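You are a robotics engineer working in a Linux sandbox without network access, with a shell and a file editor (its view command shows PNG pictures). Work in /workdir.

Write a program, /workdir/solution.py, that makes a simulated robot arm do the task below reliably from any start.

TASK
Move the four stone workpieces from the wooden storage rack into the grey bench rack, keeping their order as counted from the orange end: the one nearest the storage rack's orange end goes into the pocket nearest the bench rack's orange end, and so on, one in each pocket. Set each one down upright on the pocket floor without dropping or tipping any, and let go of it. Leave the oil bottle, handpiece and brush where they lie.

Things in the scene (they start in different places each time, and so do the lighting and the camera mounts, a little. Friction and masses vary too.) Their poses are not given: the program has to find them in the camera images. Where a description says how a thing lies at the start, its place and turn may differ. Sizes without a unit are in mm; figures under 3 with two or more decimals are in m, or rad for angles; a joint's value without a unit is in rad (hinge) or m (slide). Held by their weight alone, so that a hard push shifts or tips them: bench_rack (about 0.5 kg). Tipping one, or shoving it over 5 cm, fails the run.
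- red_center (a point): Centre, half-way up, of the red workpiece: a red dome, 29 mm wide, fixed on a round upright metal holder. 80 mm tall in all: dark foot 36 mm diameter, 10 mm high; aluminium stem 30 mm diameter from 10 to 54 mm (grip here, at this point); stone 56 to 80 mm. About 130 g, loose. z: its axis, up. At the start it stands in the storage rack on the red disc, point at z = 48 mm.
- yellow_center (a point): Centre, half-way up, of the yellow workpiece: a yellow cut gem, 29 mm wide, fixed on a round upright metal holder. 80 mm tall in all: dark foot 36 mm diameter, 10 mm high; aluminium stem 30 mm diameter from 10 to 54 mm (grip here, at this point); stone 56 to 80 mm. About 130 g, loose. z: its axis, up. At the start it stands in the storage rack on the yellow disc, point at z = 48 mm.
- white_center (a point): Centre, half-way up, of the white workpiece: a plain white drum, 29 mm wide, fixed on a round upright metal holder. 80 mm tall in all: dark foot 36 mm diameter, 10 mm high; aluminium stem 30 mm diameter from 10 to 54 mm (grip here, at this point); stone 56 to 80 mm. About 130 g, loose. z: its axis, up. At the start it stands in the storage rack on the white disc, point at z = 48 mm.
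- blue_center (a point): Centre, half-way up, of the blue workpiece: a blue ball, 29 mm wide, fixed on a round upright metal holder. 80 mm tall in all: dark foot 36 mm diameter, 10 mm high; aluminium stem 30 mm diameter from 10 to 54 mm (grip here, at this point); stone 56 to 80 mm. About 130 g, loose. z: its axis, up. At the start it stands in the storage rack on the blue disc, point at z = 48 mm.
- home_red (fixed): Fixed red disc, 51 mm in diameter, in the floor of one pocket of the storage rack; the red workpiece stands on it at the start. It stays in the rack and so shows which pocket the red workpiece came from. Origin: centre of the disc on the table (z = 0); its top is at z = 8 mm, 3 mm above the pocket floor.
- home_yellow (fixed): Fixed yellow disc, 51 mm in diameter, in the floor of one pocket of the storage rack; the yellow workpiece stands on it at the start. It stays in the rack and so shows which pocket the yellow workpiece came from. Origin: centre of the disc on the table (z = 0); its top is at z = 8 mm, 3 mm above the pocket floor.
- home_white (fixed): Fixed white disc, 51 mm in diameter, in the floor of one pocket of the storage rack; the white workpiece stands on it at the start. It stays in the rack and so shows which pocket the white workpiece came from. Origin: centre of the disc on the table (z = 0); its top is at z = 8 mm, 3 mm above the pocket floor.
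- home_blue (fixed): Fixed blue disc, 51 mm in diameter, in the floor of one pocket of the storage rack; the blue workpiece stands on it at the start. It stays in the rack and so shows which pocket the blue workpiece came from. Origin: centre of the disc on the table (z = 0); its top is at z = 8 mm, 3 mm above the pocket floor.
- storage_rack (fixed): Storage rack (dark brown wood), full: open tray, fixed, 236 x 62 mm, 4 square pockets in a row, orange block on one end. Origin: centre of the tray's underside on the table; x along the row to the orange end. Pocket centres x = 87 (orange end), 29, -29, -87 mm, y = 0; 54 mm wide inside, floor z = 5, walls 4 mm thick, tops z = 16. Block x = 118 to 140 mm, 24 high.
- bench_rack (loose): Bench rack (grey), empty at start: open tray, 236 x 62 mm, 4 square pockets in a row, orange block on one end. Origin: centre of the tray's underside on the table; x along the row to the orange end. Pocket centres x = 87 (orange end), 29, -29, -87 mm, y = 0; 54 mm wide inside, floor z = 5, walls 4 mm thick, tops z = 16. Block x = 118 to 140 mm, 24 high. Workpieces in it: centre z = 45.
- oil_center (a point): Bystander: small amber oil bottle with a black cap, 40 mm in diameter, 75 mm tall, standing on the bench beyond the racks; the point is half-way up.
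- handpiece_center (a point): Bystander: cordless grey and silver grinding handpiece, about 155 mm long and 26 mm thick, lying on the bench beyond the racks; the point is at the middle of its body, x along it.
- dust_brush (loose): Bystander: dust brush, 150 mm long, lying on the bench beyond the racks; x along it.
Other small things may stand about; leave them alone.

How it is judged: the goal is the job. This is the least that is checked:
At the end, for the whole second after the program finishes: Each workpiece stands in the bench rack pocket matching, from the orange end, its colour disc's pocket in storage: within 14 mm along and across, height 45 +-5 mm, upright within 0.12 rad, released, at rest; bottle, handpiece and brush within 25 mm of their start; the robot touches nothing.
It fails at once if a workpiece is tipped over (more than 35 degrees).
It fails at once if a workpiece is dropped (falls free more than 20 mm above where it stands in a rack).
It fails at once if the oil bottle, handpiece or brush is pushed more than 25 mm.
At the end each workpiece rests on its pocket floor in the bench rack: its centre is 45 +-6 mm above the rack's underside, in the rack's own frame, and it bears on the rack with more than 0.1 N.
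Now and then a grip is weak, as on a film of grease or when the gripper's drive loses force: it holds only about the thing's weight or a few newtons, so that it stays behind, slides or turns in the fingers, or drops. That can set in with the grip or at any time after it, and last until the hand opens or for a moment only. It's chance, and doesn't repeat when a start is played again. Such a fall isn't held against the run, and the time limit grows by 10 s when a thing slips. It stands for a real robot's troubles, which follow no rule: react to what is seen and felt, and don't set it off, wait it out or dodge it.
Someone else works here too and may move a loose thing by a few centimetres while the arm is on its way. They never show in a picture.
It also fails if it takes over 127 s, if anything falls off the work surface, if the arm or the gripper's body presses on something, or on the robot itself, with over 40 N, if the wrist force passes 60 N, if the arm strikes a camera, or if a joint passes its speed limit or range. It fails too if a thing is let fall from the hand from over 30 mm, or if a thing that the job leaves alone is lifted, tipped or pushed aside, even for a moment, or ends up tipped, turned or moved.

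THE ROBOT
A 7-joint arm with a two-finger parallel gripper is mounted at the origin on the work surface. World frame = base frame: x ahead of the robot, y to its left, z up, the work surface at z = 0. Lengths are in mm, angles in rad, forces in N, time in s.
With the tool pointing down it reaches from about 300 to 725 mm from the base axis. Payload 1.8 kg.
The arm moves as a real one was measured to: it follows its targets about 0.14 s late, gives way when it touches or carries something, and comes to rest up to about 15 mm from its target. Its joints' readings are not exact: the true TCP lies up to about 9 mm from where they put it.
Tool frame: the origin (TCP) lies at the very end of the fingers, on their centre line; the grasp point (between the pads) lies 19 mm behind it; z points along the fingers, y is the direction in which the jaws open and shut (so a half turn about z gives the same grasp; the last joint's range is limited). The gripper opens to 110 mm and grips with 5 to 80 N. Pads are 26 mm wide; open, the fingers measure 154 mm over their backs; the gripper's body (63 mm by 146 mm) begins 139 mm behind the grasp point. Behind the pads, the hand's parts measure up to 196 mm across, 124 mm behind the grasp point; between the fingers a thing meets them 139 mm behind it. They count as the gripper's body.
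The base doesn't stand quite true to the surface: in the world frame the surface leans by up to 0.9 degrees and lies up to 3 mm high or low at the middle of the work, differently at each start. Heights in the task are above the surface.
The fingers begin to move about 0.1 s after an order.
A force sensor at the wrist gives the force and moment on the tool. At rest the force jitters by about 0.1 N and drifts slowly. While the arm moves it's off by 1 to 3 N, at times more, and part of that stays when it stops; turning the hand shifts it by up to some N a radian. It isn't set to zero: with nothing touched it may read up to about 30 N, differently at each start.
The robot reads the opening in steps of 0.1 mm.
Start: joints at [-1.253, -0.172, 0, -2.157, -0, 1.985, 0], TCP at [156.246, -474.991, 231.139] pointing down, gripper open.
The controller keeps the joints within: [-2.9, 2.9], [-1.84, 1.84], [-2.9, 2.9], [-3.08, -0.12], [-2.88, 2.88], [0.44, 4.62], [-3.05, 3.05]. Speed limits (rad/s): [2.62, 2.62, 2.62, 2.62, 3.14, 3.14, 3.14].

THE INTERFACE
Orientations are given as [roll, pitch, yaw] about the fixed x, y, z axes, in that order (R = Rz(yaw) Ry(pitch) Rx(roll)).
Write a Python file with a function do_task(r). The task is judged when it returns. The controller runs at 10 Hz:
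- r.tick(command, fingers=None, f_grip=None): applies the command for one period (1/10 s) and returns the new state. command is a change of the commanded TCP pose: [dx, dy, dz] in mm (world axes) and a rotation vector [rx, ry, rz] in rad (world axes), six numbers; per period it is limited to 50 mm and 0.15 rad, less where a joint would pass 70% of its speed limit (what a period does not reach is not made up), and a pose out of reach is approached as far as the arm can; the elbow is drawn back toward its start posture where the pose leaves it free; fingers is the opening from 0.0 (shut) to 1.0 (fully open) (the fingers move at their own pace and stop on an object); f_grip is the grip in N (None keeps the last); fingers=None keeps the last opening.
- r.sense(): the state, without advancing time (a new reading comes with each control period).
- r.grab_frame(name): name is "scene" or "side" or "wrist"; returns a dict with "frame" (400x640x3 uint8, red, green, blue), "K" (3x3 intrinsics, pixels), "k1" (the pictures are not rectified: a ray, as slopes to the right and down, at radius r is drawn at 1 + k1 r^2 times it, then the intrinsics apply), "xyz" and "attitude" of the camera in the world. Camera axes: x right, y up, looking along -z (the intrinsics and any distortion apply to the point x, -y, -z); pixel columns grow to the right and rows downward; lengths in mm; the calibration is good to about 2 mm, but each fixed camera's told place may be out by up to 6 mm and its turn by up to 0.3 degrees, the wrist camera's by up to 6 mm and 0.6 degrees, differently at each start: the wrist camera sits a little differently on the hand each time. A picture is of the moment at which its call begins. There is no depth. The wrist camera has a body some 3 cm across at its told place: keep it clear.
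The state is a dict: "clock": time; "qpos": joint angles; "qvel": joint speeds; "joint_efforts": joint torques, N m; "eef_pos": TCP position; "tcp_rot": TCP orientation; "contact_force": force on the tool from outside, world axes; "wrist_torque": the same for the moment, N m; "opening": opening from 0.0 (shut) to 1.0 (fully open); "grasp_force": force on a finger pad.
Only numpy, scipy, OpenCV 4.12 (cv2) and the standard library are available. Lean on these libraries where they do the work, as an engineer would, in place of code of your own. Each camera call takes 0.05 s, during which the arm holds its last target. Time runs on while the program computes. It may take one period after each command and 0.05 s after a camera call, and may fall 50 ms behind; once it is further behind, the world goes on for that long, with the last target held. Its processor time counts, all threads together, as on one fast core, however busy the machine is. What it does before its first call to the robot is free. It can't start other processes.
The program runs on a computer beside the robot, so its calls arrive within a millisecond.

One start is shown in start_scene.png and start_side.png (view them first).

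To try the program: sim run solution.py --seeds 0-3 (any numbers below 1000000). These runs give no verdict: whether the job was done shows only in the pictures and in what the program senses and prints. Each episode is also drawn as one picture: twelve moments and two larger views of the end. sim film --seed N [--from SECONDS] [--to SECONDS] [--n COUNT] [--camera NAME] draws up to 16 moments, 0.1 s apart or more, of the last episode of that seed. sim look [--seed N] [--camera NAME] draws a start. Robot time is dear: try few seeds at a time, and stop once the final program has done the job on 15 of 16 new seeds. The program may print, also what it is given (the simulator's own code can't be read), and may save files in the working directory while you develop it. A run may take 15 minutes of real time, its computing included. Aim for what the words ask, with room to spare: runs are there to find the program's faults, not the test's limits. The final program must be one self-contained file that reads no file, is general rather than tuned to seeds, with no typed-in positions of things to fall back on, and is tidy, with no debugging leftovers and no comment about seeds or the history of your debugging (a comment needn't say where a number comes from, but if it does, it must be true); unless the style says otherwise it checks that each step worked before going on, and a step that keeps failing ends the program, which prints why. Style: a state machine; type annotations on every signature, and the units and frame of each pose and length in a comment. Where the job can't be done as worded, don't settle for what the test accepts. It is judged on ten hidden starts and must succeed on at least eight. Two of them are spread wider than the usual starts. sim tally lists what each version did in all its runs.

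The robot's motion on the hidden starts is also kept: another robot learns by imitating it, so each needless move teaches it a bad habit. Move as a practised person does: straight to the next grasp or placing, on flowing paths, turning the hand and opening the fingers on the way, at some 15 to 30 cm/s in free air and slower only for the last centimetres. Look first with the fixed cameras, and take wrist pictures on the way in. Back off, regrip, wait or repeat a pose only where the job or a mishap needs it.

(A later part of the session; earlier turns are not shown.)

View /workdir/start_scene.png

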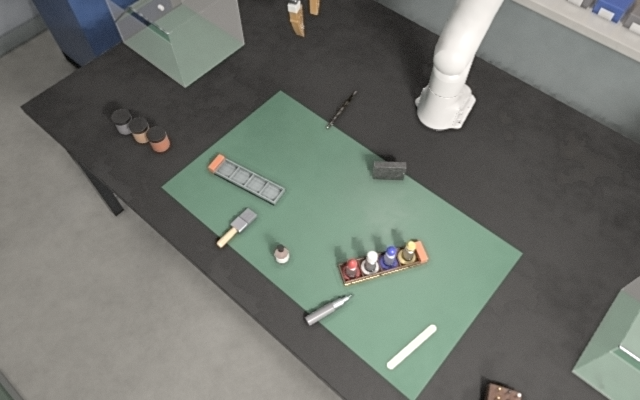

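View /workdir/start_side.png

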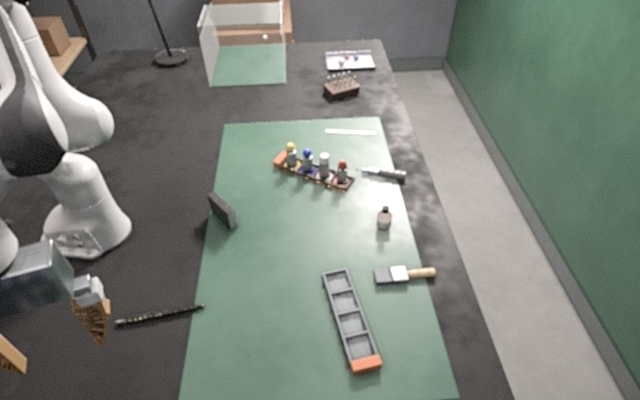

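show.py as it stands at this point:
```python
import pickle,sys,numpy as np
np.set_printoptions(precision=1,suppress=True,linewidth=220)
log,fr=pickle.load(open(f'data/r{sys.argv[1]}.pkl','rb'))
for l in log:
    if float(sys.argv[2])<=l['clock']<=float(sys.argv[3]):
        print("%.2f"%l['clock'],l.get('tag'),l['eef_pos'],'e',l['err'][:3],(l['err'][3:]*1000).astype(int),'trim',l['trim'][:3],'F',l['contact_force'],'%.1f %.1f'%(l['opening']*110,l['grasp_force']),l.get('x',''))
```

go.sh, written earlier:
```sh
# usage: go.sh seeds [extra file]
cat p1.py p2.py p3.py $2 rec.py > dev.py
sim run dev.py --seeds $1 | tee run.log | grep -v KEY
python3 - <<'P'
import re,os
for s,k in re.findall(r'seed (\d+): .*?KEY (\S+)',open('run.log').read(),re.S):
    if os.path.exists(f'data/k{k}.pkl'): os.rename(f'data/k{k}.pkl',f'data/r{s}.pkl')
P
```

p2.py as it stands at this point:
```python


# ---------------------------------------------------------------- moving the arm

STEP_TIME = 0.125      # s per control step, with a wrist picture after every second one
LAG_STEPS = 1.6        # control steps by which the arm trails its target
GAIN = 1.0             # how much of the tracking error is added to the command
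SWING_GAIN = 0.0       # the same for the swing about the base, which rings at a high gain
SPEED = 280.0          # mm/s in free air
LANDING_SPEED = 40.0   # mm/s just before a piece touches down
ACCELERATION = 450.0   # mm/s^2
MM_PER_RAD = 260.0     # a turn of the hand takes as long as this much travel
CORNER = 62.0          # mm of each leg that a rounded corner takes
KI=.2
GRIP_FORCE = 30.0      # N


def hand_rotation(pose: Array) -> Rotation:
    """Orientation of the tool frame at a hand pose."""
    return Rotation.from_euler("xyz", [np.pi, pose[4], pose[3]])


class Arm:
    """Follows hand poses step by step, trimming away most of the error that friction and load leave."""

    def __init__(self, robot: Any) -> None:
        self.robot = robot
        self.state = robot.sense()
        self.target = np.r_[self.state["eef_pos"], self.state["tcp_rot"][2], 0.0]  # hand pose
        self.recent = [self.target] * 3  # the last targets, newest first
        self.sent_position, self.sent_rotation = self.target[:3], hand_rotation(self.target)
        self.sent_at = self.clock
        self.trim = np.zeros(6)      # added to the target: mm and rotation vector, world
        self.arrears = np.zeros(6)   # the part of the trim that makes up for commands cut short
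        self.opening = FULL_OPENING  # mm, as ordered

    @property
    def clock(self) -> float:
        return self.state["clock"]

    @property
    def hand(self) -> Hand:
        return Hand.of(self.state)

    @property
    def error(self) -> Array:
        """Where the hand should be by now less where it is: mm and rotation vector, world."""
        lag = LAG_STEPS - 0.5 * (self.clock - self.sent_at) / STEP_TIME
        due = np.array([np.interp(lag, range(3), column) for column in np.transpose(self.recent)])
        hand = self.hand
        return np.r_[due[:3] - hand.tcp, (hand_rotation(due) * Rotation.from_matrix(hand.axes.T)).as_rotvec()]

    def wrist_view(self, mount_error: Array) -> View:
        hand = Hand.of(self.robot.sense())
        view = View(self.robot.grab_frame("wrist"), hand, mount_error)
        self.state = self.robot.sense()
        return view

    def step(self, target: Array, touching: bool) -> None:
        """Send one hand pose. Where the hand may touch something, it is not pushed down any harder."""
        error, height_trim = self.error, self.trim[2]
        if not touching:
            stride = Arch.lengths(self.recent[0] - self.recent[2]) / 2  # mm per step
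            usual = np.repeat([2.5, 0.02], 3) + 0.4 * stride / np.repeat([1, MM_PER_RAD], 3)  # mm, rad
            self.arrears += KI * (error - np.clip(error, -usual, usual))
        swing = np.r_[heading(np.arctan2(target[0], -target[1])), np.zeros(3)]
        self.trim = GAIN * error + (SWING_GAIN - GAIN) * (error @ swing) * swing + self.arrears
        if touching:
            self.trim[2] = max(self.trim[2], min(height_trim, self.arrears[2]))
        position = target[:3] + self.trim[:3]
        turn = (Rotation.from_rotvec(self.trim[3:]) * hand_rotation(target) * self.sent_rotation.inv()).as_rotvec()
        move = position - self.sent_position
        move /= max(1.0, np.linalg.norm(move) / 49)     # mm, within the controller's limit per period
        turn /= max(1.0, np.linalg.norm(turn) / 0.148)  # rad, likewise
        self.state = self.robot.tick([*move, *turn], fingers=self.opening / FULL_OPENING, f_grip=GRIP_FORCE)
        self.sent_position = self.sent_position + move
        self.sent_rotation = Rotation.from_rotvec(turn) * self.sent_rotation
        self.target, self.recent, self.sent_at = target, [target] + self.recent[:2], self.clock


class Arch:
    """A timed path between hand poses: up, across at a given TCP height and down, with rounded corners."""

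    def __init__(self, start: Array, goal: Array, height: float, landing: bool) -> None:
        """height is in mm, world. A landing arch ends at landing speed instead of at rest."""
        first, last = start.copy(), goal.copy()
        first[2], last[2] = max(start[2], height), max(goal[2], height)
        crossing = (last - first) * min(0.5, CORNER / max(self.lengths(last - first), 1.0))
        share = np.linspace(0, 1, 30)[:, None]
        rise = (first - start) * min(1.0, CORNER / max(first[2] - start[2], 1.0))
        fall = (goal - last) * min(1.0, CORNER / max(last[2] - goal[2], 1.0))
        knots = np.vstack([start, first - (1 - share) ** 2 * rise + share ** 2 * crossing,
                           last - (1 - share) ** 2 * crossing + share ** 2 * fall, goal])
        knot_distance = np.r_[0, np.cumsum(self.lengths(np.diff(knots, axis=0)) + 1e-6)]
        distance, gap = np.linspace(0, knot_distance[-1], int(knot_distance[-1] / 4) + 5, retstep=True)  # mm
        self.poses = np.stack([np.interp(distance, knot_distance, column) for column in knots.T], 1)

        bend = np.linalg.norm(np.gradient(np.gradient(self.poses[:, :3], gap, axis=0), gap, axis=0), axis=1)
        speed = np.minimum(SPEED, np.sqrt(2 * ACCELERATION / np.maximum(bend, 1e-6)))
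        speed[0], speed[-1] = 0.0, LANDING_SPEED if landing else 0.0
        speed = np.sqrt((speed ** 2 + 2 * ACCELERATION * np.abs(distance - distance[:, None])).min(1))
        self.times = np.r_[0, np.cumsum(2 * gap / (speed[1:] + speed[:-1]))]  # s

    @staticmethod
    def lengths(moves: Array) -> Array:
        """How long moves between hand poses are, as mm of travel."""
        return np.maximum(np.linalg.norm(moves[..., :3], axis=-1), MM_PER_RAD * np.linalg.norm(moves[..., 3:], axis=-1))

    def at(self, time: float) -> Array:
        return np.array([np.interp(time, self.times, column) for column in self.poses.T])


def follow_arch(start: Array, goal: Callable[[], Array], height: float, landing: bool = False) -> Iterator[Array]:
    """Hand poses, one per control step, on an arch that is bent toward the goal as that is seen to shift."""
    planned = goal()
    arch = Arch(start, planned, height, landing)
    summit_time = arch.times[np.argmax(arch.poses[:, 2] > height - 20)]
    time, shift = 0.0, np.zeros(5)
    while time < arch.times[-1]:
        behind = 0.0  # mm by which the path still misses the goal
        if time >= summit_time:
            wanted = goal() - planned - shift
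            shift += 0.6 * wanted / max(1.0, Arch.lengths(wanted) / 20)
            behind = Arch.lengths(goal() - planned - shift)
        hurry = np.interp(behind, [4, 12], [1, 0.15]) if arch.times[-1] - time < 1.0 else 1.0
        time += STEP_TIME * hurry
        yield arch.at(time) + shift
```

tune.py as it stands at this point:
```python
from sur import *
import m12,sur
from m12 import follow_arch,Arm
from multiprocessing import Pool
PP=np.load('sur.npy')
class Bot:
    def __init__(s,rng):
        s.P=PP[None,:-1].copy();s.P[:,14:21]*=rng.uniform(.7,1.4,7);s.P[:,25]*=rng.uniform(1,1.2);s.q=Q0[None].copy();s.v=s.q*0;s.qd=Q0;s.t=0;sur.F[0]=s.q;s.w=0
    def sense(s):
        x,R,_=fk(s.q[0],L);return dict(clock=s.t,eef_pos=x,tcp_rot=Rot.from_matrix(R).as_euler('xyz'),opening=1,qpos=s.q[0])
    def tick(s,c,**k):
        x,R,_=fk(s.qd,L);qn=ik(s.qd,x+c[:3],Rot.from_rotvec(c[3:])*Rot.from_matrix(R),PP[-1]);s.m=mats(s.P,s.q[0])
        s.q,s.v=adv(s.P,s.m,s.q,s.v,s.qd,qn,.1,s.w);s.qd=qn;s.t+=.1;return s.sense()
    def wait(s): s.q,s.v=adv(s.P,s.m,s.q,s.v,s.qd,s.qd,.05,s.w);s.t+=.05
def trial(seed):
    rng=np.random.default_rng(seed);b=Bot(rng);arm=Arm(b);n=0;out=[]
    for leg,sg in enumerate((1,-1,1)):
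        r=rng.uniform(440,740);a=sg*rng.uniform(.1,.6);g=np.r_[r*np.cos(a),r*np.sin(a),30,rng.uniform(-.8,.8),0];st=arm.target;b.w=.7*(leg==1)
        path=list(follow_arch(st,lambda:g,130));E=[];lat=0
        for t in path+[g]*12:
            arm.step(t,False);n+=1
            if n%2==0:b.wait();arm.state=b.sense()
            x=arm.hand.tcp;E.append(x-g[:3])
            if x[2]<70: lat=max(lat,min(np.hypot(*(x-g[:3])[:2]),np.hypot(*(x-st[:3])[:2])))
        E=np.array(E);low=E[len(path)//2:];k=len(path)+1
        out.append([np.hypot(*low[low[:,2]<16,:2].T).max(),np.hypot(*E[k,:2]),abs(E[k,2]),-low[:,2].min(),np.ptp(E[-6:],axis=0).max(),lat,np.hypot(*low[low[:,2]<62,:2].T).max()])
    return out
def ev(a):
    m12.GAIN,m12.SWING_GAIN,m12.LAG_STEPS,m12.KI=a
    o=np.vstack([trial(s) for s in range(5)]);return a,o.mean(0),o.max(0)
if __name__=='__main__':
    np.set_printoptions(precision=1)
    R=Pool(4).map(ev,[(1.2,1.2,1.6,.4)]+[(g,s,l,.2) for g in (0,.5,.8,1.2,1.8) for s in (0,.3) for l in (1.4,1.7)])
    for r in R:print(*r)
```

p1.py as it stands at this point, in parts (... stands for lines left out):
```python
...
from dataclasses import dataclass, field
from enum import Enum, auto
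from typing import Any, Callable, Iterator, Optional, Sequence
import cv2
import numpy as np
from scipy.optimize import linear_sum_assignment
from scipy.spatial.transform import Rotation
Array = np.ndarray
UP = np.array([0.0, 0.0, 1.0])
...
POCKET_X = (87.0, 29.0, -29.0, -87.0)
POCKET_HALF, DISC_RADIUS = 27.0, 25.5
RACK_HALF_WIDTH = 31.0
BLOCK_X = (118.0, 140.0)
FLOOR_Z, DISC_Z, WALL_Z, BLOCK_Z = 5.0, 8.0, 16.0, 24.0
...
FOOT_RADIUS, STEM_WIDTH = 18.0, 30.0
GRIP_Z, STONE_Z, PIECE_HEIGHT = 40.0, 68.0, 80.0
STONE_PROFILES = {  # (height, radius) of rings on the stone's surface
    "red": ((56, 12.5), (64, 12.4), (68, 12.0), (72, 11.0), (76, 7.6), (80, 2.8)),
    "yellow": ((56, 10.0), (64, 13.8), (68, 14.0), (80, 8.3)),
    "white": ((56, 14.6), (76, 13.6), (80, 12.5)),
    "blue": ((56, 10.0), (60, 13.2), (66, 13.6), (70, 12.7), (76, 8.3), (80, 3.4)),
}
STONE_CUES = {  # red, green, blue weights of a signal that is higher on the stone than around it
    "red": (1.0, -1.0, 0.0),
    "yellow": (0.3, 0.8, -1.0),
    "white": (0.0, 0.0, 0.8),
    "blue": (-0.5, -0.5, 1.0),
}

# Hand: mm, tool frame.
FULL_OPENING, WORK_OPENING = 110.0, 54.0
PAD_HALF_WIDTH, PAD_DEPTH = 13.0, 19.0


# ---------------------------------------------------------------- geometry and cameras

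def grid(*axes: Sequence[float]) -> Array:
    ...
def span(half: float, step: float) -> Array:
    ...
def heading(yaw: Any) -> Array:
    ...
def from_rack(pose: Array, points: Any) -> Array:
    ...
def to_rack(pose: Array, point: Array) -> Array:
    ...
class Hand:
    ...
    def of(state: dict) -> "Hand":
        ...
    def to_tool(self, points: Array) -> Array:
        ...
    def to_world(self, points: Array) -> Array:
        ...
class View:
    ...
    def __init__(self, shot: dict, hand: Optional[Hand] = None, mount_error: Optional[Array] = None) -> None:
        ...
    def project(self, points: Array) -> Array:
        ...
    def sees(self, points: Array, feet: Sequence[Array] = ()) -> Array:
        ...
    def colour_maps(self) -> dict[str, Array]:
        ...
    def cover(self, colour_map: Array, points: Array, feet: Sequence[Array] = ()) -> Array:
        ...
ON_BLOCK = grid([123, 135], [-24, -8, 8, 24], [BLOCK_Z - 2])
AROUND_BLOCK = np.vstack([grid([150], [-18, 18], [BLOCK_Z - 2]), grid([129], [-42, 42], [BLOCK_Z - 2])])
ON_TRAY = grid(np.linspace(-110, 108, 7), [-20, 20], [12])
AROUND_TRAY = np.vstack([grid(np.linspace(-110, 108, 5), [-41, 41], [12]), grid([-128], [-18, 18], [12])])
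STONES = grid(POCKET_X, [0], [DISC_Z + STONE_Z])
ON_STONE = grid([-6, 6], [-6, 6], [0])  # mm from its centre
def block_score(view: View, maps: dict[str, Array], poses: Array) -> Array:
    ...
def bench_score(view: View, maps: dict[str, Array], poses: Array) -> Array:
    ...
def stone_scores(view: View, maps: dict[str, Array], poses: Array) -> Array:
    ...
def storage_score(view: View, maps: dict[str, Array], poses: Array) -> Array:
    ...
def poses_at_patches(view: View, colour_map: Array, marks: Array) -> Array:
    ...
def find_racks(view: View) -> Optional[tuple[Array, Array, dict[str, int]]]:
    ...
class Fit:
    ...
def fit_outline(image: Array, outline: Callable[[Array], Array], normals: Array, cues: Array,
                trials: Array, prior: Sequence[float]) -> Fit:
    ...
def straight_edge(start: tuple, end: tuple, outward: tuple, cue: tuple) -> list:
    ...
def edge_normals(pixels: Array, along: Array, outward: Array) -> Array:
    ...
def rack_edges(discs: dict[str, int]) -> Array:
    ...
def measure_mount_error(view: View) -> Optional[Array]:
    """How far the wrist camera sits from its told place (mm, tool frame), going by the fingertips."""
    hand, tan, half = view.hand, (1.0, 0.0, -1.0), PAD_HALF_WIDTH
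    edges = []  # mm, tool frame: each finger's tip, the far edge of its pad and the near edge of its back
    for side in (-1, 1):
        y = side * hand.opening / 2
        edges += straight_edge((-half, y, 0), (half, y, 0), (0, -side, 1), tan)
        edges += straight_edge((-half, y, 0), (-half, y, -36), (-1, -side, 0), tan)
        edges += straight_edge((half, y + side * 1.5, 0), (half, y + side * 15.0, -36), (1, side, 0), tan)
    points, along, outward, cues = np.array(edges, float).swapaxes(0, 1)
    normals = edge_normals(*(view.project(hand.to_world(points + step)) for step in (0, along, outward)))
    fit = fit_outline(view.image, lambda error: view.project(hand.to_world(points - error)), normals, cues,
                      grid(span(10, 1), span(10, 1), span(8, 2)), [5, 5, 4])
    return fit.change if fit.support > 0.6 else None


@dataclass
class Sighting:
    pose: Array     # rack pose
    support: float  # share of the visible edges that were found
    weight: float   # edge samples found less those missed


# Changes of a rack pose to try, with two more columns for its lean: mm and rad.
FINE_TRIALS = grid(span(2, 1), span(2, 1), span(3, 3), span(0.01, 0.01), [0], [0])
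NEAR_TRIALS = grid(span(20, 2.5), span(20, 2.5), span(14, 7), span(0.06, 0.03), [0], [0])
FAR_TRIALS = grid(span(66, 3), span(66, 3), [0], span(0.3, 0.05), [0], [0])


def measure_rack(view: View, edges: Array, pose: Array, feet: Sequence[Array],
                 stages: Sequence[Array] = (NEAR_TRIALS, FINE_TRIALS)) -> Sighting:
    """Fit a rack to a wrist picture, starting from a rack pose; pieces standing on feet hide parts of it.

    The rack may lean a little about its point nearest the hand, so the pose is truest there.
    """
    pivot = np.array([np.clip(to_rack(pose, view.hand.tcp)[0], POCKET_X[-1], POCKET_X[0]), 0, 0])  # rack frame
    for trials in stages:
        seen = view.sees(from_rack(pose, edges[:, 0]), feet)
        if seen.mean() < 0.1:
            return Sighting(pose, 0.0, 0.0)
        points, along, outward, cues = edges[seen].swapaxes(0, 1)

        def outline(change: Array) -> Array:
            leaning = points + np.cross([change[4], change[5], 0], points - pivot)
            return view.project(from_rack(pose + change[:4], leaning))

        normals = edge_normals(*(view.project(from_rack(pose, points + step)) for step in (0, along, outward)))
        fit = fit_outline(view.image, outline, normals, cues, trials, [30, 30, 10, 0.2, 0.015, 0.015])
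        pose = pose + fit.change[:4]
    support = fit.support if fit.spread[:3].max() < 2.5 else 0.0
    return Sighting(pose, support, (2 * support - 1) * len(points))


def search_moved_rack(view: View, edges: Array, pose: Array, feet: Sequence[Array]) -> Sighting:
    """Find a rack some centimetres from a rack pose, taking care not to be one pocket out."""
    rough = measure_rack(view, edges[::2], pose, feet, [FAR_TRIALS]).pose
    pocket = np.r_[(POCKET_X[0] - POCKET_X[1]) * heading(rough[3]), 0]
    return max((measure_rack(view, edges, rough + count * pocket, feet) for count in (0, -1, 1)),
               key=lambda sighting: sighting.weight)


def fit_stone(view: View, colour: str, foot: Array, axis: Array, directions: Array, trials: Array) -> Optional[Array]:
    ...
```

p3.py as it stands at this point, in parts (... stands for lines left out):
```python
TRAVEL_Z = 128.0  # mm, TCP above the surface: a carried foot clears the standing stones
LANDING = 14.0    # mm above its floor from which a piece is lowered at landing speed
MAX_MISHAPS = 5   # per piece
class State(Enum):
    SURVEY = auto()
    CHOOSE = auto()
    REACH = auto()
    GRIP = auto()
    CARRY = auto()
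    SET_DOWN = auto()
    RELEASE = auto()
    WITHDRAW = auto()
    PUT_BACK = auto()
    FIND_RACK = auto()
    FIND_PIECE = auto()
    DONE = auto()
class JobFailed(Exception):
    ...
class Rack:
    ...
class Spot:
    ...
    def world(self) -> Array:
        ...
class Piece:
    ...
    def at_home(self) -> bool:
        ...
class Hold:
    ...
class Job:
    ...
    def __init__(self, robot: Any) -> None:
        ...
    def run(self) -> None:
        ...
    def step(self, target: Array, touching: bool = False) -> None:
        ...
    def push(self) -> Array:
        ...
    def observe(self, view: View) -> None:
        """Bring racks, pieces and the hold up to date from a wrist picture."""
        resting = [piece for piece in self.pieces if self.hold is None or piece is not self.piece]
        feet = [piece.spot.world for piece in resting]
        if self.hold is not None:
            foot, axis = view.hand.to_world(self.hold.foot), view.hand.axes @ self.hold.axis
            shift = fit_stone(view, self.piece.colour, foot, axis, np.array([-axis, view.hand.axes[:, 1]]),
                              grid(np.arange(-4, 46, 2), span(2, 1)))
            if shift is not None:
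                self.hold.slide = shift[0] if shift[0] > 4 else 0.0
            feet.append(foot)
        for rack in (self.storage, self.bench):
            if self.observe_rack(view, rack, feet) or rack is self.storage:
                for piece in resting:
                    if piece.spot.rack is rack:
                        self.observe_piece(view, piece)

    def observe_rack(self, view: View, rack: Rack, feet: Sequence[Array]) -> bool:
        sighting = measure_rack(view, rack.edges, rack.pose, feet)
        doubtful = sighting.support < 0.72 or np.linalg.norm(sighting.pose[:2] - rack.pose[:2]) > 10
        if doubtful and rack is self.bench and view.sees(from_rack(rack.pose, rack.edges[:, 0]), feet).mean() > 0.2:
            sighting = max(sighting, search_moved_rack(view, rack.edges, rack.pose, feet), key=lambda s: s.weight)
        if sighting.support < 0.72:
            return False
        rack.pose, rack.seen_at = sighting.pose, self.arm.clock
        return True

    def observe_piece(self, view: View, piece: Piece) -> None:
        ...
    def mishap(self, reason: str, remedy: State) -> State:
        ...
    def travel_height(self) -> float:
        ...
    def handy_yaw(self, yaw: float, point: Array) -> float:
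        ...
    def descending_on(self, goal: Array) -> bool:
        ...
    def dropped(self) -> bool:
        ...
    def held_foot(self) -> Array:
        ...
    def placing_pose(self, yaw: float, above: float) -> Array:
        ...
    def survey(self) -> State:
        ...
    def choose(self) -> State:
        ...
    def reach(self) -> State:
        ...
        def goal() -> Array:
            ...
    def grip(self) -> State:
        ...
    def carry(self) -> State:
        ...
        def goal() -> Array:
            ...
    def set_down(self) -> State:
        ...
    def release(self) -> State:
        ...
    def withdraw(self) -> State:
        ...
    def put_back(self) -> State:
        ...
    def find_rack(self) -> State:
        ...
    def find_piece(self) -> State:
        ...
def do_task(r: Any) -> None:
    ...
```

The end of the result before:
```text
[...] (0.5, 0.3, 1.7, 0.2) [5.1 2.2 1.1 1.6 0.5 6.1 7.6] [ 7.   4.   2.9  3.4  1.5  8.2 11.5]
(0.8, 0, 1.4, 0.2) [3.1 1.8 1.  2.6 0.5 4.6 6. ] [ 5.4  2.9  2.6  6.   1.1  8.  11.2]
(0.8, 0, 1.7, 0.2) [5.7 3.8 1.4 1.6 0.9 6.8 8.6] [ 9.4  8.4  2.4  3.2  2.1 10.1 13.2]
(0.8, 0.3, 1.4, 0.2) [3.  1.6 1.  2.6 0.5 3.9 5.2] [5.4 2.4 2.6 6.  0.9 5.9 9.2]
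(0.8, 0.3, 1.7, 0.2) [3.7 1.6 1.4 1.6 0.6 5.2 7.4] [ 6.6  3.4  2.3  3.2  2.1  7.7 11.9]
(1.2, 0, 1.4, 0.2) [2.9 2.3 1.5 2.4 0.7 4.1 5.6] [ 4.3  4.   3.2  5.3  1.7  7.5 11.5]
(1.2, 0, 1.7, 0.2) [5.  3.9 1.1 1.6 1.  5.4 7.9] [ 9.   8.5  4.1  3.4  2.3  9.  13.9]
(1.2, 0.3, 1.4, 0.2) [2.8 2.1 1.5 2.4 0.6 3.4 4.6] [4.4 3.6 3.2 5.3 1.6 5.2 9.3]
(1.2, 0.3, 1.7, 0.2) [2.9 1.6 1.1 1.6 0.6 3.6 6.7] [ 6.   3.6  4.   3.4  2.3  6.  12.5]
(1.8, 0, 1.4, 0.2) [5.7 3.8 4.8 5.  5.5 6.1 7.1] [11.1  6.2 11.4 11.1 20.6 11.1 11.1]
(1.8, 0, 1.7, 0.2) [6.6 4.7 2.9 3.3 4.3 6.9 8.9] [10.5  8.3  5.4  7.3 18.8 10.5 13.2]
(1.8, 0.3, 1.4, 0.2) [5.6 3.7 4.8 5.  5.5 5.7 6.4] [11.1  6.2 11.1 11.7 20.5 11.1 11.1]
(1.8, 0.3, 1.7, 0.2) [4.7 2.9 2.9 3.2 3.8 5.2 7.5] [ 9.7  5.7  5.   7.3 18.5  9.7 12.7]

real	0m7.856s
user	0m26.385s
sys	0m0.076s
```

```bash
cd /workdir; python3 - <<'E'
s=open('p2.py').read()
s=s.replace("np.repeat([2.5, 0.02], 3) + 0.4 * stride","np.repeat([3.0, 0.02], 3) + 0.8 * stride").replace("CORNER = 62.0 ","SMOOTHING = 0.5        # s over which a path is averaged, so that the arm does not swing\nCORNER = 50.0 ")
s=s.replace("""        return np.array([np.interp(time, self.times, column) for column in self.poses.T])""","""        \"\"\"The hand pose at a time (s) after the start.\"\"\"
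        times = time + np.linspace(-SMOOTHING / 2, SMOOTHING / 2, 15)
        pose = np.array([np.interp(times, self.times, column).mean() for column in self.poses.T])
        pose[2] -= self.end_speed * np.maximum(times - self.times[-1], 0).mean()
        return pose""")
s=s.replace("        speed[0], speed[-1] = 0.0, LANDING_SPEED if landing else 0.0\n","        self.end_speed = LANDING_SPEED if landing else 0.0\n        speed[0], speed[-1] = 0.0, self.end_speed\n")
s=s.replace("    time, shift = 0.0, np.zeros(5)\n    while time < arch.times[-1]:","    time, shift = -STEP_TIME, np.zeros(5)\n    while time < arch.times[-1] + (0 if landing else STEP_TIME):")
open('p2.py','w').write(s)
s=open('tune.py').read()
s=s.replace("m12.KI=a","m12.SMOOTHING=a").replace("[(1.2,1.2,1.6,.4)]+[(g,s,l,.2) for g in (0,.5,.8,1.2,1.8) for s in (0,.3) for l in (1.4,1.7)]","[(.8,.25,l,m) for m in (.01,.35,.5,.65) for l in (1.35,1.5,1.65)]").replace("uniform(1,1.2)","uniform(1.1,1.4)")
open('tune.py','w').write(s)
E
cat p1.py p2.py > m12.py; OPENBLAS_NUM_THREADS=1 python3 tune.py
python3 - <<'E'
import pickle
log,fr=pickle.load(open('/workdir/data/r1.pkl','rb'));n,i,st,f=fr[12];pickle.dump((log[i],st,f),open('/workdir/data/one.pkl','wb'))
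E
cat p1.py > tm.py; cat >> tm.py <<'E'
def do_task(r):
    import pickle,time,os
    l,st,f=pickle.load(open('data/one.pkl','rb'));v=View(f,Hand.of(st),l['mount']);e=rack_edges(l['order'])
    for k in (cv2.getNumThreads(),1):
        cv2.setNumThreads(k)
        for i in range(3):
            t=time.process_time();measure_rack(v,e,l['P']['S'],list(l['feet'].values()));a=time.process_time()
            measure_rack(v,e,l['P']['S'],list(l['feet'].values()),[FINE_TRIALS]);b=time.process_time()
            fit_stone(v,'white',l['feet']['white'],UP,np.eye(3)[:2],grid(span(10,1),span(10,1)));print(k,a-t,b-a,time.process_time()-b)
E
sim run tm.py --seeds 1
```

```text
(0.8, 0.25, 1.35, 0.01) [3.4 2.4 1.  4.1 0.5 3.7 4.5] [5.7 4.3 3.4 9.1 1.  5.7 7.4]
(0.8, 0.25, 1.5, 0.01) [3.1 2.  0.7 3.1 0.4 3.5 4.6] [5.1 3.5 2.1 7.  1.  5.4 7.6]
(0.8, 0.25, 1.65, 0.01) [2.8 1.7 0.8 2.5 0.4 3.6 4.7] [4.6 2.6 1.5 5.3 1.  5.2 7.9]
(0.8, 0.25, 1.35, 0.35) [2.8 1.5 0.8 2.4 0.4 3.5 5. ] [4.4 2.7 1.4 5.1 1.  4.9 7.8]
(0.8, 0.25, 1.5, 0.35) [2.7 1.3 0.9 1.9 0.5 3.7 5.2] [4.4 2.2 1.8 4.2 1.  4.9 7.9]
(0.8, 0.25, 1.65, 0.35) [2.6 1.2 1.1 1.6 0.6 4.  5.7] [4.5 2.1 2.3 3.3 1.6 5.3 8.9]
(0.8, 0.25, 1.35, 0.5) [2.5 1.1 1.2 1.3 0.6 4.  6.1] [ 3.8  2.   2.4  2.7  1.8  5.2 10.4]
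(0.8, 0.25, 1.5, 0.5) [2.6 1.1 1.4 1.1 0.7 4.1 6.8] [ 4.1  2.   2.9  2.6  2.   5.8 11.7]
(0.8, 0.25, 1.65, 0.5) [2.7 1.  1.7 0.8 0.7 4.  6.8] [ 4.5  2.1  3.3  2.6  2.   5.7 10.9]
(0.8, 0.25, 1.35, 0.65) [2.7 1.  1.9 0.5 0.8 4.6 8.5] [ 4.5  2.2  3.6  2.5  2.   6.5 14.2]
(0.8, 0.25, 1.5, 0.65) [2.7 1.  2.2 0.4 0.8 4.4 9.2] [ 4.9  2.3  3.9  2.6  2.1  6.9 15.4]
(0.8, 0.25, 1.65, 0.65) [ 2.7  1.1  2.5  0.3  0.8  4.7 10. ] [ 4.2  2.4  4.2  2.6  2.2  7.5 16.6]
seed 1: ran (1.3 s)
  peaks (forces smoothed over 0.04 s; joint_speed as a share of its limit): {'wrist_N': 0.05, 'joint_speed': 0.0}
  printed:
    1 0.024003170000000018 0.0039988289999999815 0.003998468000000033
    1 0.015999653999999974 0.003999909000000024 0.004000298000000013
    1 0.016006023999999952 0.004000628000000006 0.0
    1 0.01999361300000002 0.0 0.004001387999999995
    1 0.016000404000000024 0.003998167999999969 0.0
    1 0.019984033000000012 0.004013637999999986 0.0
1 run
```

```bash
cd /workdir; python3 - <<'E'
s=open('p2.py').read()
for a,b in (("LAG_STEPS = 1.6 ","LAG_STEPS = 1.45"),("\nGAIN = 1.0","\nGAIN = 0.7"),("SWING_GAIN = 0.0","SWING_GAIN = 0.2"),("KI=.2\n",""),("KI *","0.2 *"),("SMOOTHING = 0.5","SMOOTHING = 0.4"),("CORNER = 50.0","CORNER = 45.0"),
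("    def step(self, target","""    def halt(self) -> None:
        \"\"\"Take the target back to where the hand is.\"\"\"
        self.target = np.r_[self.hand.tcp, self.target[3:]]
        self.recent = [self.target] * 3

    def step(self, target""")):
    assert a in s,a;s=s.replace(a,b)
open('p2.py','w').write(s)
s=open('p1.py').read()
for a,b in (("110.0, 54.0","110.0, 60.0"),("    weight: float   # edge samples found less those missed\n","    weight: float   # edge samples found less those missed\n    sharp: bool     # whether the edges found pin the pose down\n"),
("Sighting(pose, 0.0, 0.0)","Sighting(pose, 0.0, 0.0, False)"),
("""    support = fit.support if fit.spread[:3].max() < 2.5 else 0.0
    return Sighting(pose, support, (2 * support - 1) * len(points))""","    return Sighting(pose, fit.support, (2 * fit.support - 1) * len(points), fit.spread[:3].max() < 2.5)"),
("span(66, 3), span(66, 3), [0], span(0.3, 0.05)","span(64, 4), span(64, 4), [0], span(0.3, 0.06)"),
("FAR_TRIALS = ","CLOSE_TRIALS = grid(span(8, 2), span(8, 2), span(8, 8), span(0.05, 0.025), [0], [0])\nFAR_TRIALS = "),
("max((measure_rack(view, edges, rough + count * pocket, feet) for count in (0, -1, 1)),\n               key=lambda sighting: sighting.weight)","max((measure_rack(view, edges, rough + count * pocket, feet, [CLOSE_TRIALS, FINE_TRIALS])\n                for count in (0, -1, 1)), key=lambda sighting: sighting.weight)")):
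    assert a in s,a;s=s.replace(a,b)
open('p1.py','w').write(s)
s=open('p3.py').read()
for a,b in (("""        if doubtful and rack is self.bench and view.sees(from_rack(rack.pose, rack.edges[:, 0]), feet).mean() > 0.2:
""","""        offset = view.hand.tcp - self.piece.home.world
        approaching = self.hold is not None and np.linalg.norm(offset[:2]) < 220 and offset[2] > 60
        if doubtful and approaching and rack is self.bench:
"""),("if sighting.support < 0.72:","if sighting.support < 0.72 or not sighting.sharp:"),("shift[0] > 4 else","shift[0] > 6 else"),
("> 9:\n","> 9:\n                self.arm.halt()\n")):
    assert a in s,a;s=s.replace(a,b)
open('p3.py','w').write(s)
E
sh go.sh 1; python3 show.py 1 2 15
```

```text
seed 1: ran (31.44 s, 0.29 s of it while the program computed)
  peaks (forces smoothed over 0.04 s; joint_speed as a share of its limit): {'wrist_N': 9.71, 'joint_speed': 0.3}
  printed:
     6.7 release white hold [-0.2  0.  21.3] 0.0 foot [ 0.9  0.5 -0.7] push [-1.6 -0.8  6.5]
     13.5 release blue hold [-1.8 -0.  21.1] 0.0 foot [ 0.2  1.6 -0.3] push [-1.5 -0.5  7.7]
     20.6 release red hold [ 0.1 -0.  21.6] 0.0 foot [ 0.1  1.5 -1.1] push [-1.6 -0.8  8.3]
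     28.5 release yellow hold [-0.9 -0.  20.3] 0.0 foot [ 0.3  1.  -1.7] push [-0.8 -0.5  5.7]
    All four workpieces stand in the bench rack.
     end red [ 0.4  0.8 -0. ] True 30.0
     end yellow [ 0.9  0.  -0. ] True 30.0
     end white [ 4.1  1.1 -0. ] True 27.2
     end blue [ 2.8  0.8 -0. ] True 30.0
seed 1 drawn, picture: /workdir/pics/film_36_1.png
1 run
2.05 reach [ 392.9 -191.9  157.8] e [-0.2 -6.3 -0.6] [ 15   0 -24] trim [0. 0. 0.] F [ 0.1 -4.1 -0.8] 60.0 0.0 S 0.93/139 w[-0.   0.6]
2.20 reach [ 415.9 -159.9  144.7] e [ 2.4 -6.8  2.1] [ 11   0 -17] trim [0. 0. 0.] F [ 2.  -2.1 -3.9] 60.0 0.0 
2.30 reach [ 431.2 -140.9  136.8] e [ 2.2 -6.9  3.4] [  0   6 -11] trim [0. 0. 0.] F [ 2.5 -3.2 -1.2] 60.0 0.0 S 0.96/126 w[-0.  -0.1]
2.45 reach [ 451.8 -118.   122.7] e [ 1.8 -6.4  2. ] [-4  6 -5] trim [0. 0. 0.] F [ 1.4 -4.2 -0.8] 60.0 0.0 
2.55 reach [ 460.3 -111.1  109.5] e [ 1.7 -1.6  1.4] [ 3  5 -3] trim [0. 0. 0.] F [ 0.9 -2.6 -2.2] 60.0 0.0 S 0.97/136 w[-0.4 -0.1] B 0.96/26
2.70 reach [ 467.4 -104.8   83.9] e [ 1.2 -1.7  1.2] [-1  1 -3] trim [0. 0. 0.] F [ 1.3 -4.4 -0.8] 60.0 0.0 
2.80 reach [ 470.1 -103.2   67. ] e [-0.7 -1.4  1.1] [-7  0 -5] trim [0. 0. 0.] F [ 1.1 -3.9 -0.5] 60.0 0.0 S 0.86/99 w[-0.3 -0.7]
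2.95 reach [ 470.  -103.1   45.3] e [-0.1 -1.4  2.3] [-12  -3  -4] trim [0. 0. 0.] F [-0.1 -4.2 -2.6] 60.0 0.0 
3.05 reach [ 469.2 -103.5   37. ] e [ 0.7 -1.2  2.2] [-11  -5  -3] trim [0. 0. 0.] F [ 0.8 -4.7 -3.3] 60.0 0.0 S 0.92/91 w[-0.6  0.4]
3.20 reach [ 469.1 -103.3   33. ] e [ 0.5 -1.7  0.8] [-10  -4  -4] trim [0. 0. 0.] F [ 1.3 -3.6 -2.4] 60.0 0.0 
3.30 grip [ 470.  -103.    33.1] e [-0.9 -2.1 -1.1] [-8 -2 -5] trim [0. 0. 0.] F [ 0.8 -3.8 -2. ] 60.0 0.0 S 0.92/89 w[ 0.6 -0.1]
3.45 grip [ 470.3 -103.3   33. ] e [-1.1 -1.8 -1.3] [-7 -1 -6] trim [0. 0. 0.] F [ 0.5 -3.   0.2] 27.3 30.0 
3.55 carry [ 470.3 -103.3   32.9] e [-1.1 -1.7 -1.2] [-6 -1 -6] trim [0. 0. 0.] F [ 0.5 -2.8  3.4] 27.3 30.0 w[-0.1 -0.3] S 0.94/79
3.70 carry [ 470.4 -103.3   33. ] e [-1.1 -1.7 -0.2] [-6 -1 -7] trim [0. 0. 0.] F [ 0.7 -3.   1.1] 27.3 30.0 
3.80 carry [ 470.4 -103.6   33.2] e [-0.9 -1.1  4.1] [-4 -2 -6] trim [0. 0. 0.] F [ 1.4 -3.5 -3.9] 27.3 30.0 w[-0.2 -0.3] S 0.96/82
3.95 carry [ 469.  -105.1   35.9] e [0.3 0.  8.7] [-3 -5 -5] trim [0. 0. 0.] F [-0.1 -4.  -6.7] 27.3 30.0 
4.05 carry [ 467.7 -106.1   45.3] e [1.4 1.3 8.7] [ -1 -15   3] trim [0. 0. 0.] F [ 0.7 -2.9 -5.6] 27.3 30.0 w[-0.5 -0.4] S 0.92/78
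4.20 carry [ 471.2 -105.9   73.3] e [-1.3  2.3  5.1] [  2 -11   6] trim [0. 0. 0.] F [ 0.8 -5.1 -3.9] 27.3 30.0 
4.30 carry [ 474.7 -101.3   93.5] e [-3.8 -0.2  0.5] [ 4 -1 -2] trim [0. 0. 0.] F [ 2.2 -4.9 -3.5] 27.3 30.0 w[ 2.3 -0.3] S 0.91/101 B 0.96/21
4.45 carry [479.4 -86.2 116.6] e [-3.1 -0.7 -0.4] [  5   3 -10] trim [0. 0. 0.] F [ 0.2 -4.9 -1.4] 27.3 30.0 
4.55 carry [483.5 -70.5 123.4] e [-0.6 -3.2  2.5] [ 7  3 -1] trim [0. 0. 0.] F [ 3.2 -5.7 -2.4] 27.3 30.0 w[ 2.  -0.3] S 0.89/105 B 0.91/84
4.70 carry [492.3 -36.3 128.3] e [ 2.  -4.8  2.4] [7 4 0] trim [0. 0. 0.] F [ 1.9 -5.9 -4.9] 27.3 30.0 
4.80 carry [500.1 -11.1 131.1] e [ 2.9 -9.3  0.2] [1 7 3] trim [0. 0. 0.] F [-0.1 -5.1 -2.8] 27.3 30.0 w[ 1.3 -0.1] S 0.87/133 B 0.90/80
4.95 carry [515.4  30.1 134.1] e [  2.7 -11.4  -0.7] [-5  8 -4] trim [0. 0. 0.] F [-0.6 -5.1 -3.7] 27.3 30.0 
5.05 carry [525.3  54.3 134.2] e [  2.6 -10.4   0.1] [-2  6  0] trim [0. 0. 0.] F [-1.1 -5.3 -3.8] 27.3 30.0 w[ 0.9 -0.4] S 0.81/119 B 0.91/78
5.20 carry [540.   93.1 132.8] e [  3.4 -10.2   1.6] [-3  4 -2] trim [0. 0. 0.] F [ 0.2 -3.7 -3.6] 27.3 30.0 
5.30 carry [549.3 117.3 132.7] e [ 4.1 -9.1  2.9] [-4  3 -1] trim [0. 0. 0.] F [ 0.3 -5.5 -3.3] 27.3 30.0 w[ 1.  -0.3] S 0.81/110 B 0.92/59
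5.45 carry [563.4 152.6 132.8] e [ 4.4 -8.6  2.7] [-7  3 -5] trim [0. 0. 0.] F [ 1.8 -3.5 -3.8] 27.3 30.0 
5.55 carry [571.4 172.3 129.6] e [ 5.  -6.6  3.2] [-7  4 -6] trim [0. 0. 0.] F [ 2.7 -4.  -1.4] 27.3 30.0 w[ 1.4 -0.2] S 0.75/60 B 0.91/43
5.70 carry [577.5 194.5 115.5] e [ 7.3 -5.8  3.8] [-7 -3 -8] trim [0. 0. 0.] F [ 0.4 -3.2 -3.6] 27.3 30.0 
5.80 carry [580.7 201.9 100.5] e [ 6.6 -2.9  6.1] [-7 -7 -7] trim [0. 0. 0.] F [ 1.4 -2.9 -3. ] 27.3 30.0 wNone B 0.84/31
5.95 carry [584.5 206.   73.4] e [ 5.9 -1.6  7.8] [ -8 -10  -6] trim [0. 0. 0.] F [-0.2 -3.5 -4.8] 27.3 30.0 
6.05 carry [586.4 206.4  58.1] e [ 3.3 -0.7  7. ] [ -9 -11  -4] trim [0. 0. 0.] F [ 1.6 -4.8 -3.2] 27.3 30.0 wNone B 0.83/26
6.20 carry [588.  206.6  42.4] e [ 2.5 -0.8  5.8] [ -9 -13  -4] trim [0. 0. 0.] F [ 0.6 -3.2 -4. ] 27.3 30.0 
6.30 set_down [588.7 206.8  37.1] e [ 1.3 -1.1  3.3] [ -7 -10  -4] trim [0. 0. 0.] F [ 1.3 -4.  -4.3] 27.3 30.0 w[ 0.3 -0.2] B 0.79/22
6.45 set_down [589.6 206.9  32.6] e [ 0.9 -1.3  1.8] [-6 -8 -5] trim [0. 0. 0.] F [ 1.3 -3.8 -3.8] 27.3 30.0 
6.55 set_down [589.8 206.4  29.6] e [ 0.6 -0.4  0.8] [-2 -6 -5] trim [0. 0. 0.] F [ 0.9 -3.1 -2.8] 27.3 30.0 wNone B 0.79/22
6.70 set_down [591.4 205.8  28.1] e [-0.9 -0.3 -3.1] [-1 -1 -5] trim [0. 0. 0.] F [-0.4 -4.5  3. ] 27.3 30.0 
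6.80 release [592.3 205.6  28.1] e [-1.9 -0.1 -9. ] [ 0  1 -6] trim [0. 0. 0.] F [-0.2 -3.3  3.9] 27.3 30.0 B 0.61/8
6.95 release [592.4 204.1  27.4] e [-1.9  1.2 -4. ] [ 3  1 -5] trim [0. 0. 0.] F [ 0.5 -3.6 -1.8] 56.7 0.0 
7.05 reach [592.6 202.9  26.9] e [-2.1  2.8  1.4] [5 0 0] trim [0. 0. 0.] F [ 1.4 -4.  -2.3] 59.6 0.0 bNone B 0.66/16
7.20 reach [592.4 202.3  26.4] e [-1.9  3.   2.7] [5 0 1] trim [0. 0. 0.] F [ 0.7 -4.  -2.1] 59.9 0.0 
7.30 reach [592.3 203.2  27. ] e [-2.1  1.5  5.3] [1 0 6] trim [0. 0. 0.] F [ 0.7 -4.6 -3.2] 60.0 0.0 bNone B 0.68/18
7.45 reach [593.2 204.3  34.5] e [-2.7  0.9  6.5] [1 2 6] trim [0. 0. 0.] F [ 1.4 -3.8 -2.3] 60.0 0.0 
7.55 reach [593.  203.9  46.6] e [-2.6  1.7  3.4] [ 3 -1  4] trim [0. 0. 0.] F [ 0.3 -4.8 -3.5] 60.0 0.0 bNone B 0.81/33
7.70 reach [594.  201.8  74.4] e [-3.8  2.1  0.5] [4 1 3] trim [0. 0. 0.] F [ 0.8 -4.3 -1.5] 60.0 0.0 
7.80 reach [593.8 197.4  92.6] e [-4.3  4.3 -0.9] [4 4 0] trim [0. 0. 0.] F [-0.3 -3.5 -0. ] 60.0 0.0 bNone B 0.85/42
7.95 reach [593.2 183.3 114.9] e [-6.3  4.2 -1.2] [6 6 0] trim [0. 0. 0.] F [ 2.4 -2.3 -0. ] 60.0 0.0 
8.05 reach [592.3 168.3 122.7] e [-8.8  5.5  1.7] [ 7  4 -6] trim [0. 0. 0.] F [ 0.2 -0.3 -2.2] 60.0 0.0 S 0.72/59 bNone B 0.75/27
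8.20 reach [586.  132.6 125.3] e [-8.4  7.8  3.9] [ 9 -2 -1] trim [0. 0. 0.] F [ 1.6 -0.9 -2.9] 60.0 0.0 
8.30 reach [579.  104.2 125.1] e [-5.6 13.3  5.2] [ 10 -12  -3] trim [0. 0. 0.] F [-0.3 -0.7 -0.6] 60.0 0.0 S 0.76/101 b[-0.4 -0.2] B 0.76/20
8.45 reach [569.4  59.3 126.3] e [-4.8 15.3  4.2] [ 10 -12   0] trim [0. 0. 0.] F [ 2.4 -3.9 -2.5] 60.0 0.0 
8.55 reach [563.7  31.9 127.6] e [-4.  16.2  2.6] [10 -7 -3] trim [0. 0. 0.] F [ 0.5 -1.9 -2.2] 60.0 0.0 S 0.81/111 b[-0.  1.] B 0.98/39
8.70 reach [553.8  -9.3 128.5] e [-2.8 15.4  2.2] [10 -7  0] trim [0. 0. 0.] F [ 1.2 -4.  -3.1] 60.0 0.0 
8.80 reach [547.4 -34.7 128.4] e [-1.2 14.3  3.5] [ 10 -10  -1] trim [0. 0. 0.] F [ 1.6 -4.1 -2.2] 60.0 0.0 S 0.85/90 b[-0.1  1. ] B 0.95/50
8.95 reach [539.3 -71.5 126.5] e [-1.  13.3  4.2] [  9 -10   2] trim [0. 0. 0.] F [ 0.1 -4.2 -2.3] 60.0 0.0 
9.05 reach [535.5 -90.9 122.7] e [-1.1 10.1  4.7] [ 9 -4  3] trim [0. 0. 0.] F [ 2.7 -4.6 -2.2] 60.0 0.0 S 0.83/106 b[0.2 1.1] B 0.98/54
9.20 reach [ 528.2 -110.9  112.2] e [1.2 7.8 2. ] [ 8 -2  5] trim [0. 0. 0.] F [ 1.4 -4.5 -0.2] 60.0 0.0 
9.30 reach [ 525.5 -116.4  100.8] e [ 1.9  2.8 -0.4] [8 1 4] trim [0. 0. 0.] F [ 1.3 -3.8 -0.4] 60.0 0.0 S 0.90/127 b[0.3 0.7] B 1.00/29
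9.45 reach [ 524.3 -118.    75.2] e [2.2 0.5 0.4] [ 8 -2  3] trim [0. 0. 0.] F [-0.  -2.5 -2.1] 60.0 0.0 
9.55 reach [ 524.8 -118.3   58. ] e [1.1 0.3 3.1] [ 8 -6  2] trim [0. 0. 0.] F [ 1.5 -2.9 -1.8] 60.0 0.0 S 0.88/95 b[-0.3  0.1]
9.70 reach [ 525.5 -118.9   38.5] e [0.9 0.7 5. ] [  9 -10   2] trim [0. 0. 0.] F [ 1.5 -4.1 -2.5] 60.0 0.0 
9.80 reach [ 525.9 -119.1   32.9] e [0.1 1.1 3.1] [  9 -10   2] trim [0. 0. 0.] F [ 1.  -4.2 -1.9] 60.0 0.0 S 0.89/83 b[-0.2  0.2]
9.95 grip [ 526.8 -119.5   32.2] e [-0.6  1.3  1. ] [ 9 -8  3] trim [0. 0. 0.] F [ 0.7 -3.8 -2. ] 60.0 0.0 
10.05 grip [ 527.1 -119.6   32.3] e [-1.   1.3  0.2] [ 8 -6  3] trim [0. 0. 0.] F [ 1.  -3.6 -1.8] 34.2 0.0 S 0.88/65 b[-0.2 -0.3]
10.20 carry [ 527.2 -119.4   32.3] e [-1.1  1.3  0.2] [ 8 -6  3] trim [0. 0. 0.] F [ 0.7 -4.  -0.3] 27.3 30.0 
10.30 carry [ 527.2 -119.4   32.3] e [-1.1  1.3  1.7] [ 8 -6  3] trim [0. 0. 0.] F [ 0.7 -4.  -0.4] 27.3 30.0 b[-0.4 -0. ] S 0.89/67
10.45 carry [ 527.4 -119.4   32.5] e [-1.2  1.3  4.7] [ 8 -6  3] trim [0. 0. 0.] F [ 0.9 -3.7 -3.7] 27.3 30.0 
10.55 carry [ 527.1 -119.    35.3] e [-0.4  0.5  8.5] [ 6 -8  3] trim [0. 0. 0.] F [ 1.  -4.5 -5.8] 27.3 30.0 b[-0.2 -0.1] S 0.88/66
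10.70 carry [ 526.6 -117.7   51. ] e [-0.5 -0.3  8.6] [ 4 -8  2] trim [0. 0. 0.] F [ 0.6 -4.5 -4.2] 27.3 30.0 
10.80 carry [ 527.3 -115.6   68.8] e [-1.7 -2.2  3.8] [ 0 -7 -4] trim [0. 0. 0.] F [-0.5 -2.7 -5.2] 27.3 30.0 b[-0.5 -0.4] S 0.92/85
10.95 carry [ 529.8 -108.5   99.3] e [-3.3 -2.2  0.3] [-1  0 -8] trim [0. 0. 0.] F [ 2.  -3.7 -0.9] 27.3 30.0 
11.05 carry [530.2 -98.  113.3] e [-2.8 -4.9  1.1] [-4  3  1] trim [0. 0. 0.] F [-0.8 -5.9 -1. ] 27.3 30.0 b[-1.5 -0.4] S 0.88/85 B 0.96/53
11.20 carry [530.9 -70.1 123.1] e [-2.7 -6.5  3.1] [-6  1  0] trim [0. 0. 0.] F [ 0.3 -4.6 -1.9] 27.3 30.0 
11.30 carry [532.5 -45.1 124. ] e [ -3.3 -11.6   6.4] [-7 -1  2] trim [0. 0. 0.] F [ 0.1 -4.  -3.1] 27.3 30.0 b[-1.1 -0.6] S 0.87/119 B 0.94/55
11.45 carry [533.9  -0.5 123.9] e [ -2.7 -14.3   6.7] [-8 -2 -3] trim [0. 0. 0.] F [ 1.4 -4.8 -4.7] 27.3 30.0 
11.55 carry [533.4  28.1 124.2] e [  0.4 -16.5   6.5] [-9 -2  0] trim [0. 0. 0.] F [ 0.6 -5.9 -2.4] 27.3 30.0 b[-1.1 -0.4] S 0.82/127 B 0.82/43
11.75 carry [531.   77.2 127.1] e [  3.8 -23.1   4.4] [-10   0  -1] trim [0. 0. 0.] F [ 1.1 -4.7 -3.5] 27.3 30.0 
11.85 carry [530.5  95.6 129.8] e [  5.9 -11.3   1. ] [-7  2  2] trim [0. 0. 0.] F [-0.5 -5.5 -2. ] 27.3 30.0 b[-0.3 -0.3] S 0.87/143 B 0.89/59
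12.00 carry [531.7 131.5 132.7] e [ 6.3 -8.  -0.3] [-7  4 -1] trim [0. 0. 0.] F [ 2.4 -6.1 -4.1] 27.3 30.0 
12.10 carry [533.4 158.1 132.3] e [ 5.5 -8.8  1.3] [-8  4 -1] trim [0. 0. 0.] F [ 3.2 -2.9 -5.5] 27.3 30.0 b[-0.5 -0.5] S 0.81/101 B 0.85/45
12.25 carry [535.4 197.  126.7] e [  5.6 -10.1   3.5] [-9  2 -6] trim [0. 0. 0.] F [ 0.8 -1.7 -2.7] 27.3 30.0 
12.35 carry [534.7 214.4 118.9] e [ 7.5 -6.2  6.5] [-6 -6 -6] trim [0. 0. 0.] F [ 2.  -3.2 -3.4] 27.3 30.0 b[-0.7 -0.3] S 0.42/-8 B 0.93/62
12.50 carry [534.7 230.2 100.7] e [ 7.9 -3.9  6.5] [ -5 -10  -7] trim [0. 0. 0.] F [-0.1 -3.  -1.5] 27.3 30.0 
12.60 carry [536.9 235.5  86.3] e [ 4.2 -2.2  5. ] [-8 -6 -6] trim [0. 0. 0.] F [ 0.7 -2.7 -2.4] 27.3 30.0 b[-0.3 -0.3] B 0.77/41
12.75 carry [540.  238.3  63.3] e [ 2.6 -1.7  4.7] [-8 -8 -5] trim [0. 0. 0.] F [ 0.2 -5.  -2.8] 27.3 30.0 
12.85 carry [540.9 238.   50.7] e [ 1.3 -0.9  5.2] [ -7 -12  -4] trim [0. 0. 0.] F [ 1.4 -3.7 -4. ] 27.3 30.0 b[-0.4 -0.7] B 0.78/38
13.00 set_down [541.4 237.7  37.8] e [ 1.1 -0.9  5.3] [ -7 -13  -4] trim [0. 0. 0.] F [ 1.1 -4.8 -3.6] 27.3 30.0 
13.10 set_down [541.4 237.9  33.6] e [ 0.9 -1.3  3.6] [ -7 -10  -5] trim [0. 0. 0.] F [ 0.8 -3.4 -3.7] 27.3 30.0 b[-0.1 -0.2] B 0.81/37
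13.25 set_down [540.9 237.9  29.9] e [ 1.3 -1.2  1.9] [-6 -9 -5] trim [0. 0. 0.] F [ 1.5 -3.4 -3.1] 27.3 30.0 
13.35 set_down [541.1 237.9  28. ] e [ 0.3 -1.5 -2.8] [-6 -5 -5] trim [0. 0. 0.] F [ 1.9 -3.6 -1.1] 27.3 30.0 b[-0.6 -0.4] B 0.71/26
13.50 set_down [542.2 238.   27.9] e [-0.2 -1.5 -6.9] [-5 -3 -6] trim [0. 0. 0.] F [-0.5 -3.9  4.7] 27.3 30.0 
13.60 release [542.5 238.   27.9] e [ -0.4  -1.3 -12.8] [-4 -2 -6] trim [0. 0. 0.] F [-0.2 -4.   5.7] 27.3 30.0 B 0.84/42 b[0.6 1.1]
13.75 release [542.7 237.1  27.6] e [-0.6 -0.5 -6. ] [-3 -2 -5] trim [0. 0. 0.] F [ 1.3 -4.  -1.7] 56.7 0.0 
13.85 reach [543.  236.   27.5] e [-1.2  1.   0.6] [ 0 -1 -4] trim [0. 0. 0.] F [ 1.2 -3.7 -2.5] 59.6 0.0 rNone B 0.73/34
14.00 reach [543.3 235.1  27.2] e [-1.3  1.5  1.8] [ 0 -1 -3] trim [0. 0. 0.] F [ 1.3 -3.8 -1.7] 59.9 0.0 
14.10 reach [543.5 235.2  27.5] e [-2.   1.3  4.9] [ 0  0 -4] trim [0. 0. 0.] F [ 0.7 -3.6 -2.4] 60.0 0.0 rNone B 0.84/50
14.25 reach [544.8 235.2  34.1] e [-2.8  1.4  6.7] [ 2  1 -4] trim [0. 0. 0.] F [ 0.8 -4.5 -1.9] 60.0 0.0 
14.35 reach [545.1 234.4  45.7] e [-3.3  2.7  4.1] [ 6 -1  0] trim [0. 0. 0.] F [ 0.7 -3.9 -3.1] 60.0 0.0 rNone B 0.80/46
14.50 reach [547.  232.4  73.8] e [-4.8  2.9  1. ] [7 2 5] trim [0. 0. 0.] F [ 0.4 -1.7 -3.9] 60.0 0.0 
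14.60 reach [547.6 228.1  92.5] e [-4.9  4.8 -0.8] [6 5 0] trim [0. 0. 0.] F [ 1.7 -2.  -2.3] 60.0 0.0 rNone B 0.91/74
14.75 reach [548.9 213.5 114.4] e [-4.9  5.  -0.8] [8 7 0] trim [0. 0. 0.] F [ 1.2 -3.  -1.8] 60.0 0.0 
14.85 reach [551.8 197.8 122.5] e [-7.6  6.8  1.2] [ 9  5 -5] trim [0. 0. 0.] F [ 0.6 -1.8  0.7] 60.0 0.0 S 0.64/22 rNone B 0.90/58
15.00 reach [558.9 162.2 126.3] e [-9.9  8.6  2.9] [10  3  0] trim [0. 0. 0.] F [ 2.2 -4.   0.2] 60.0 0.0
```

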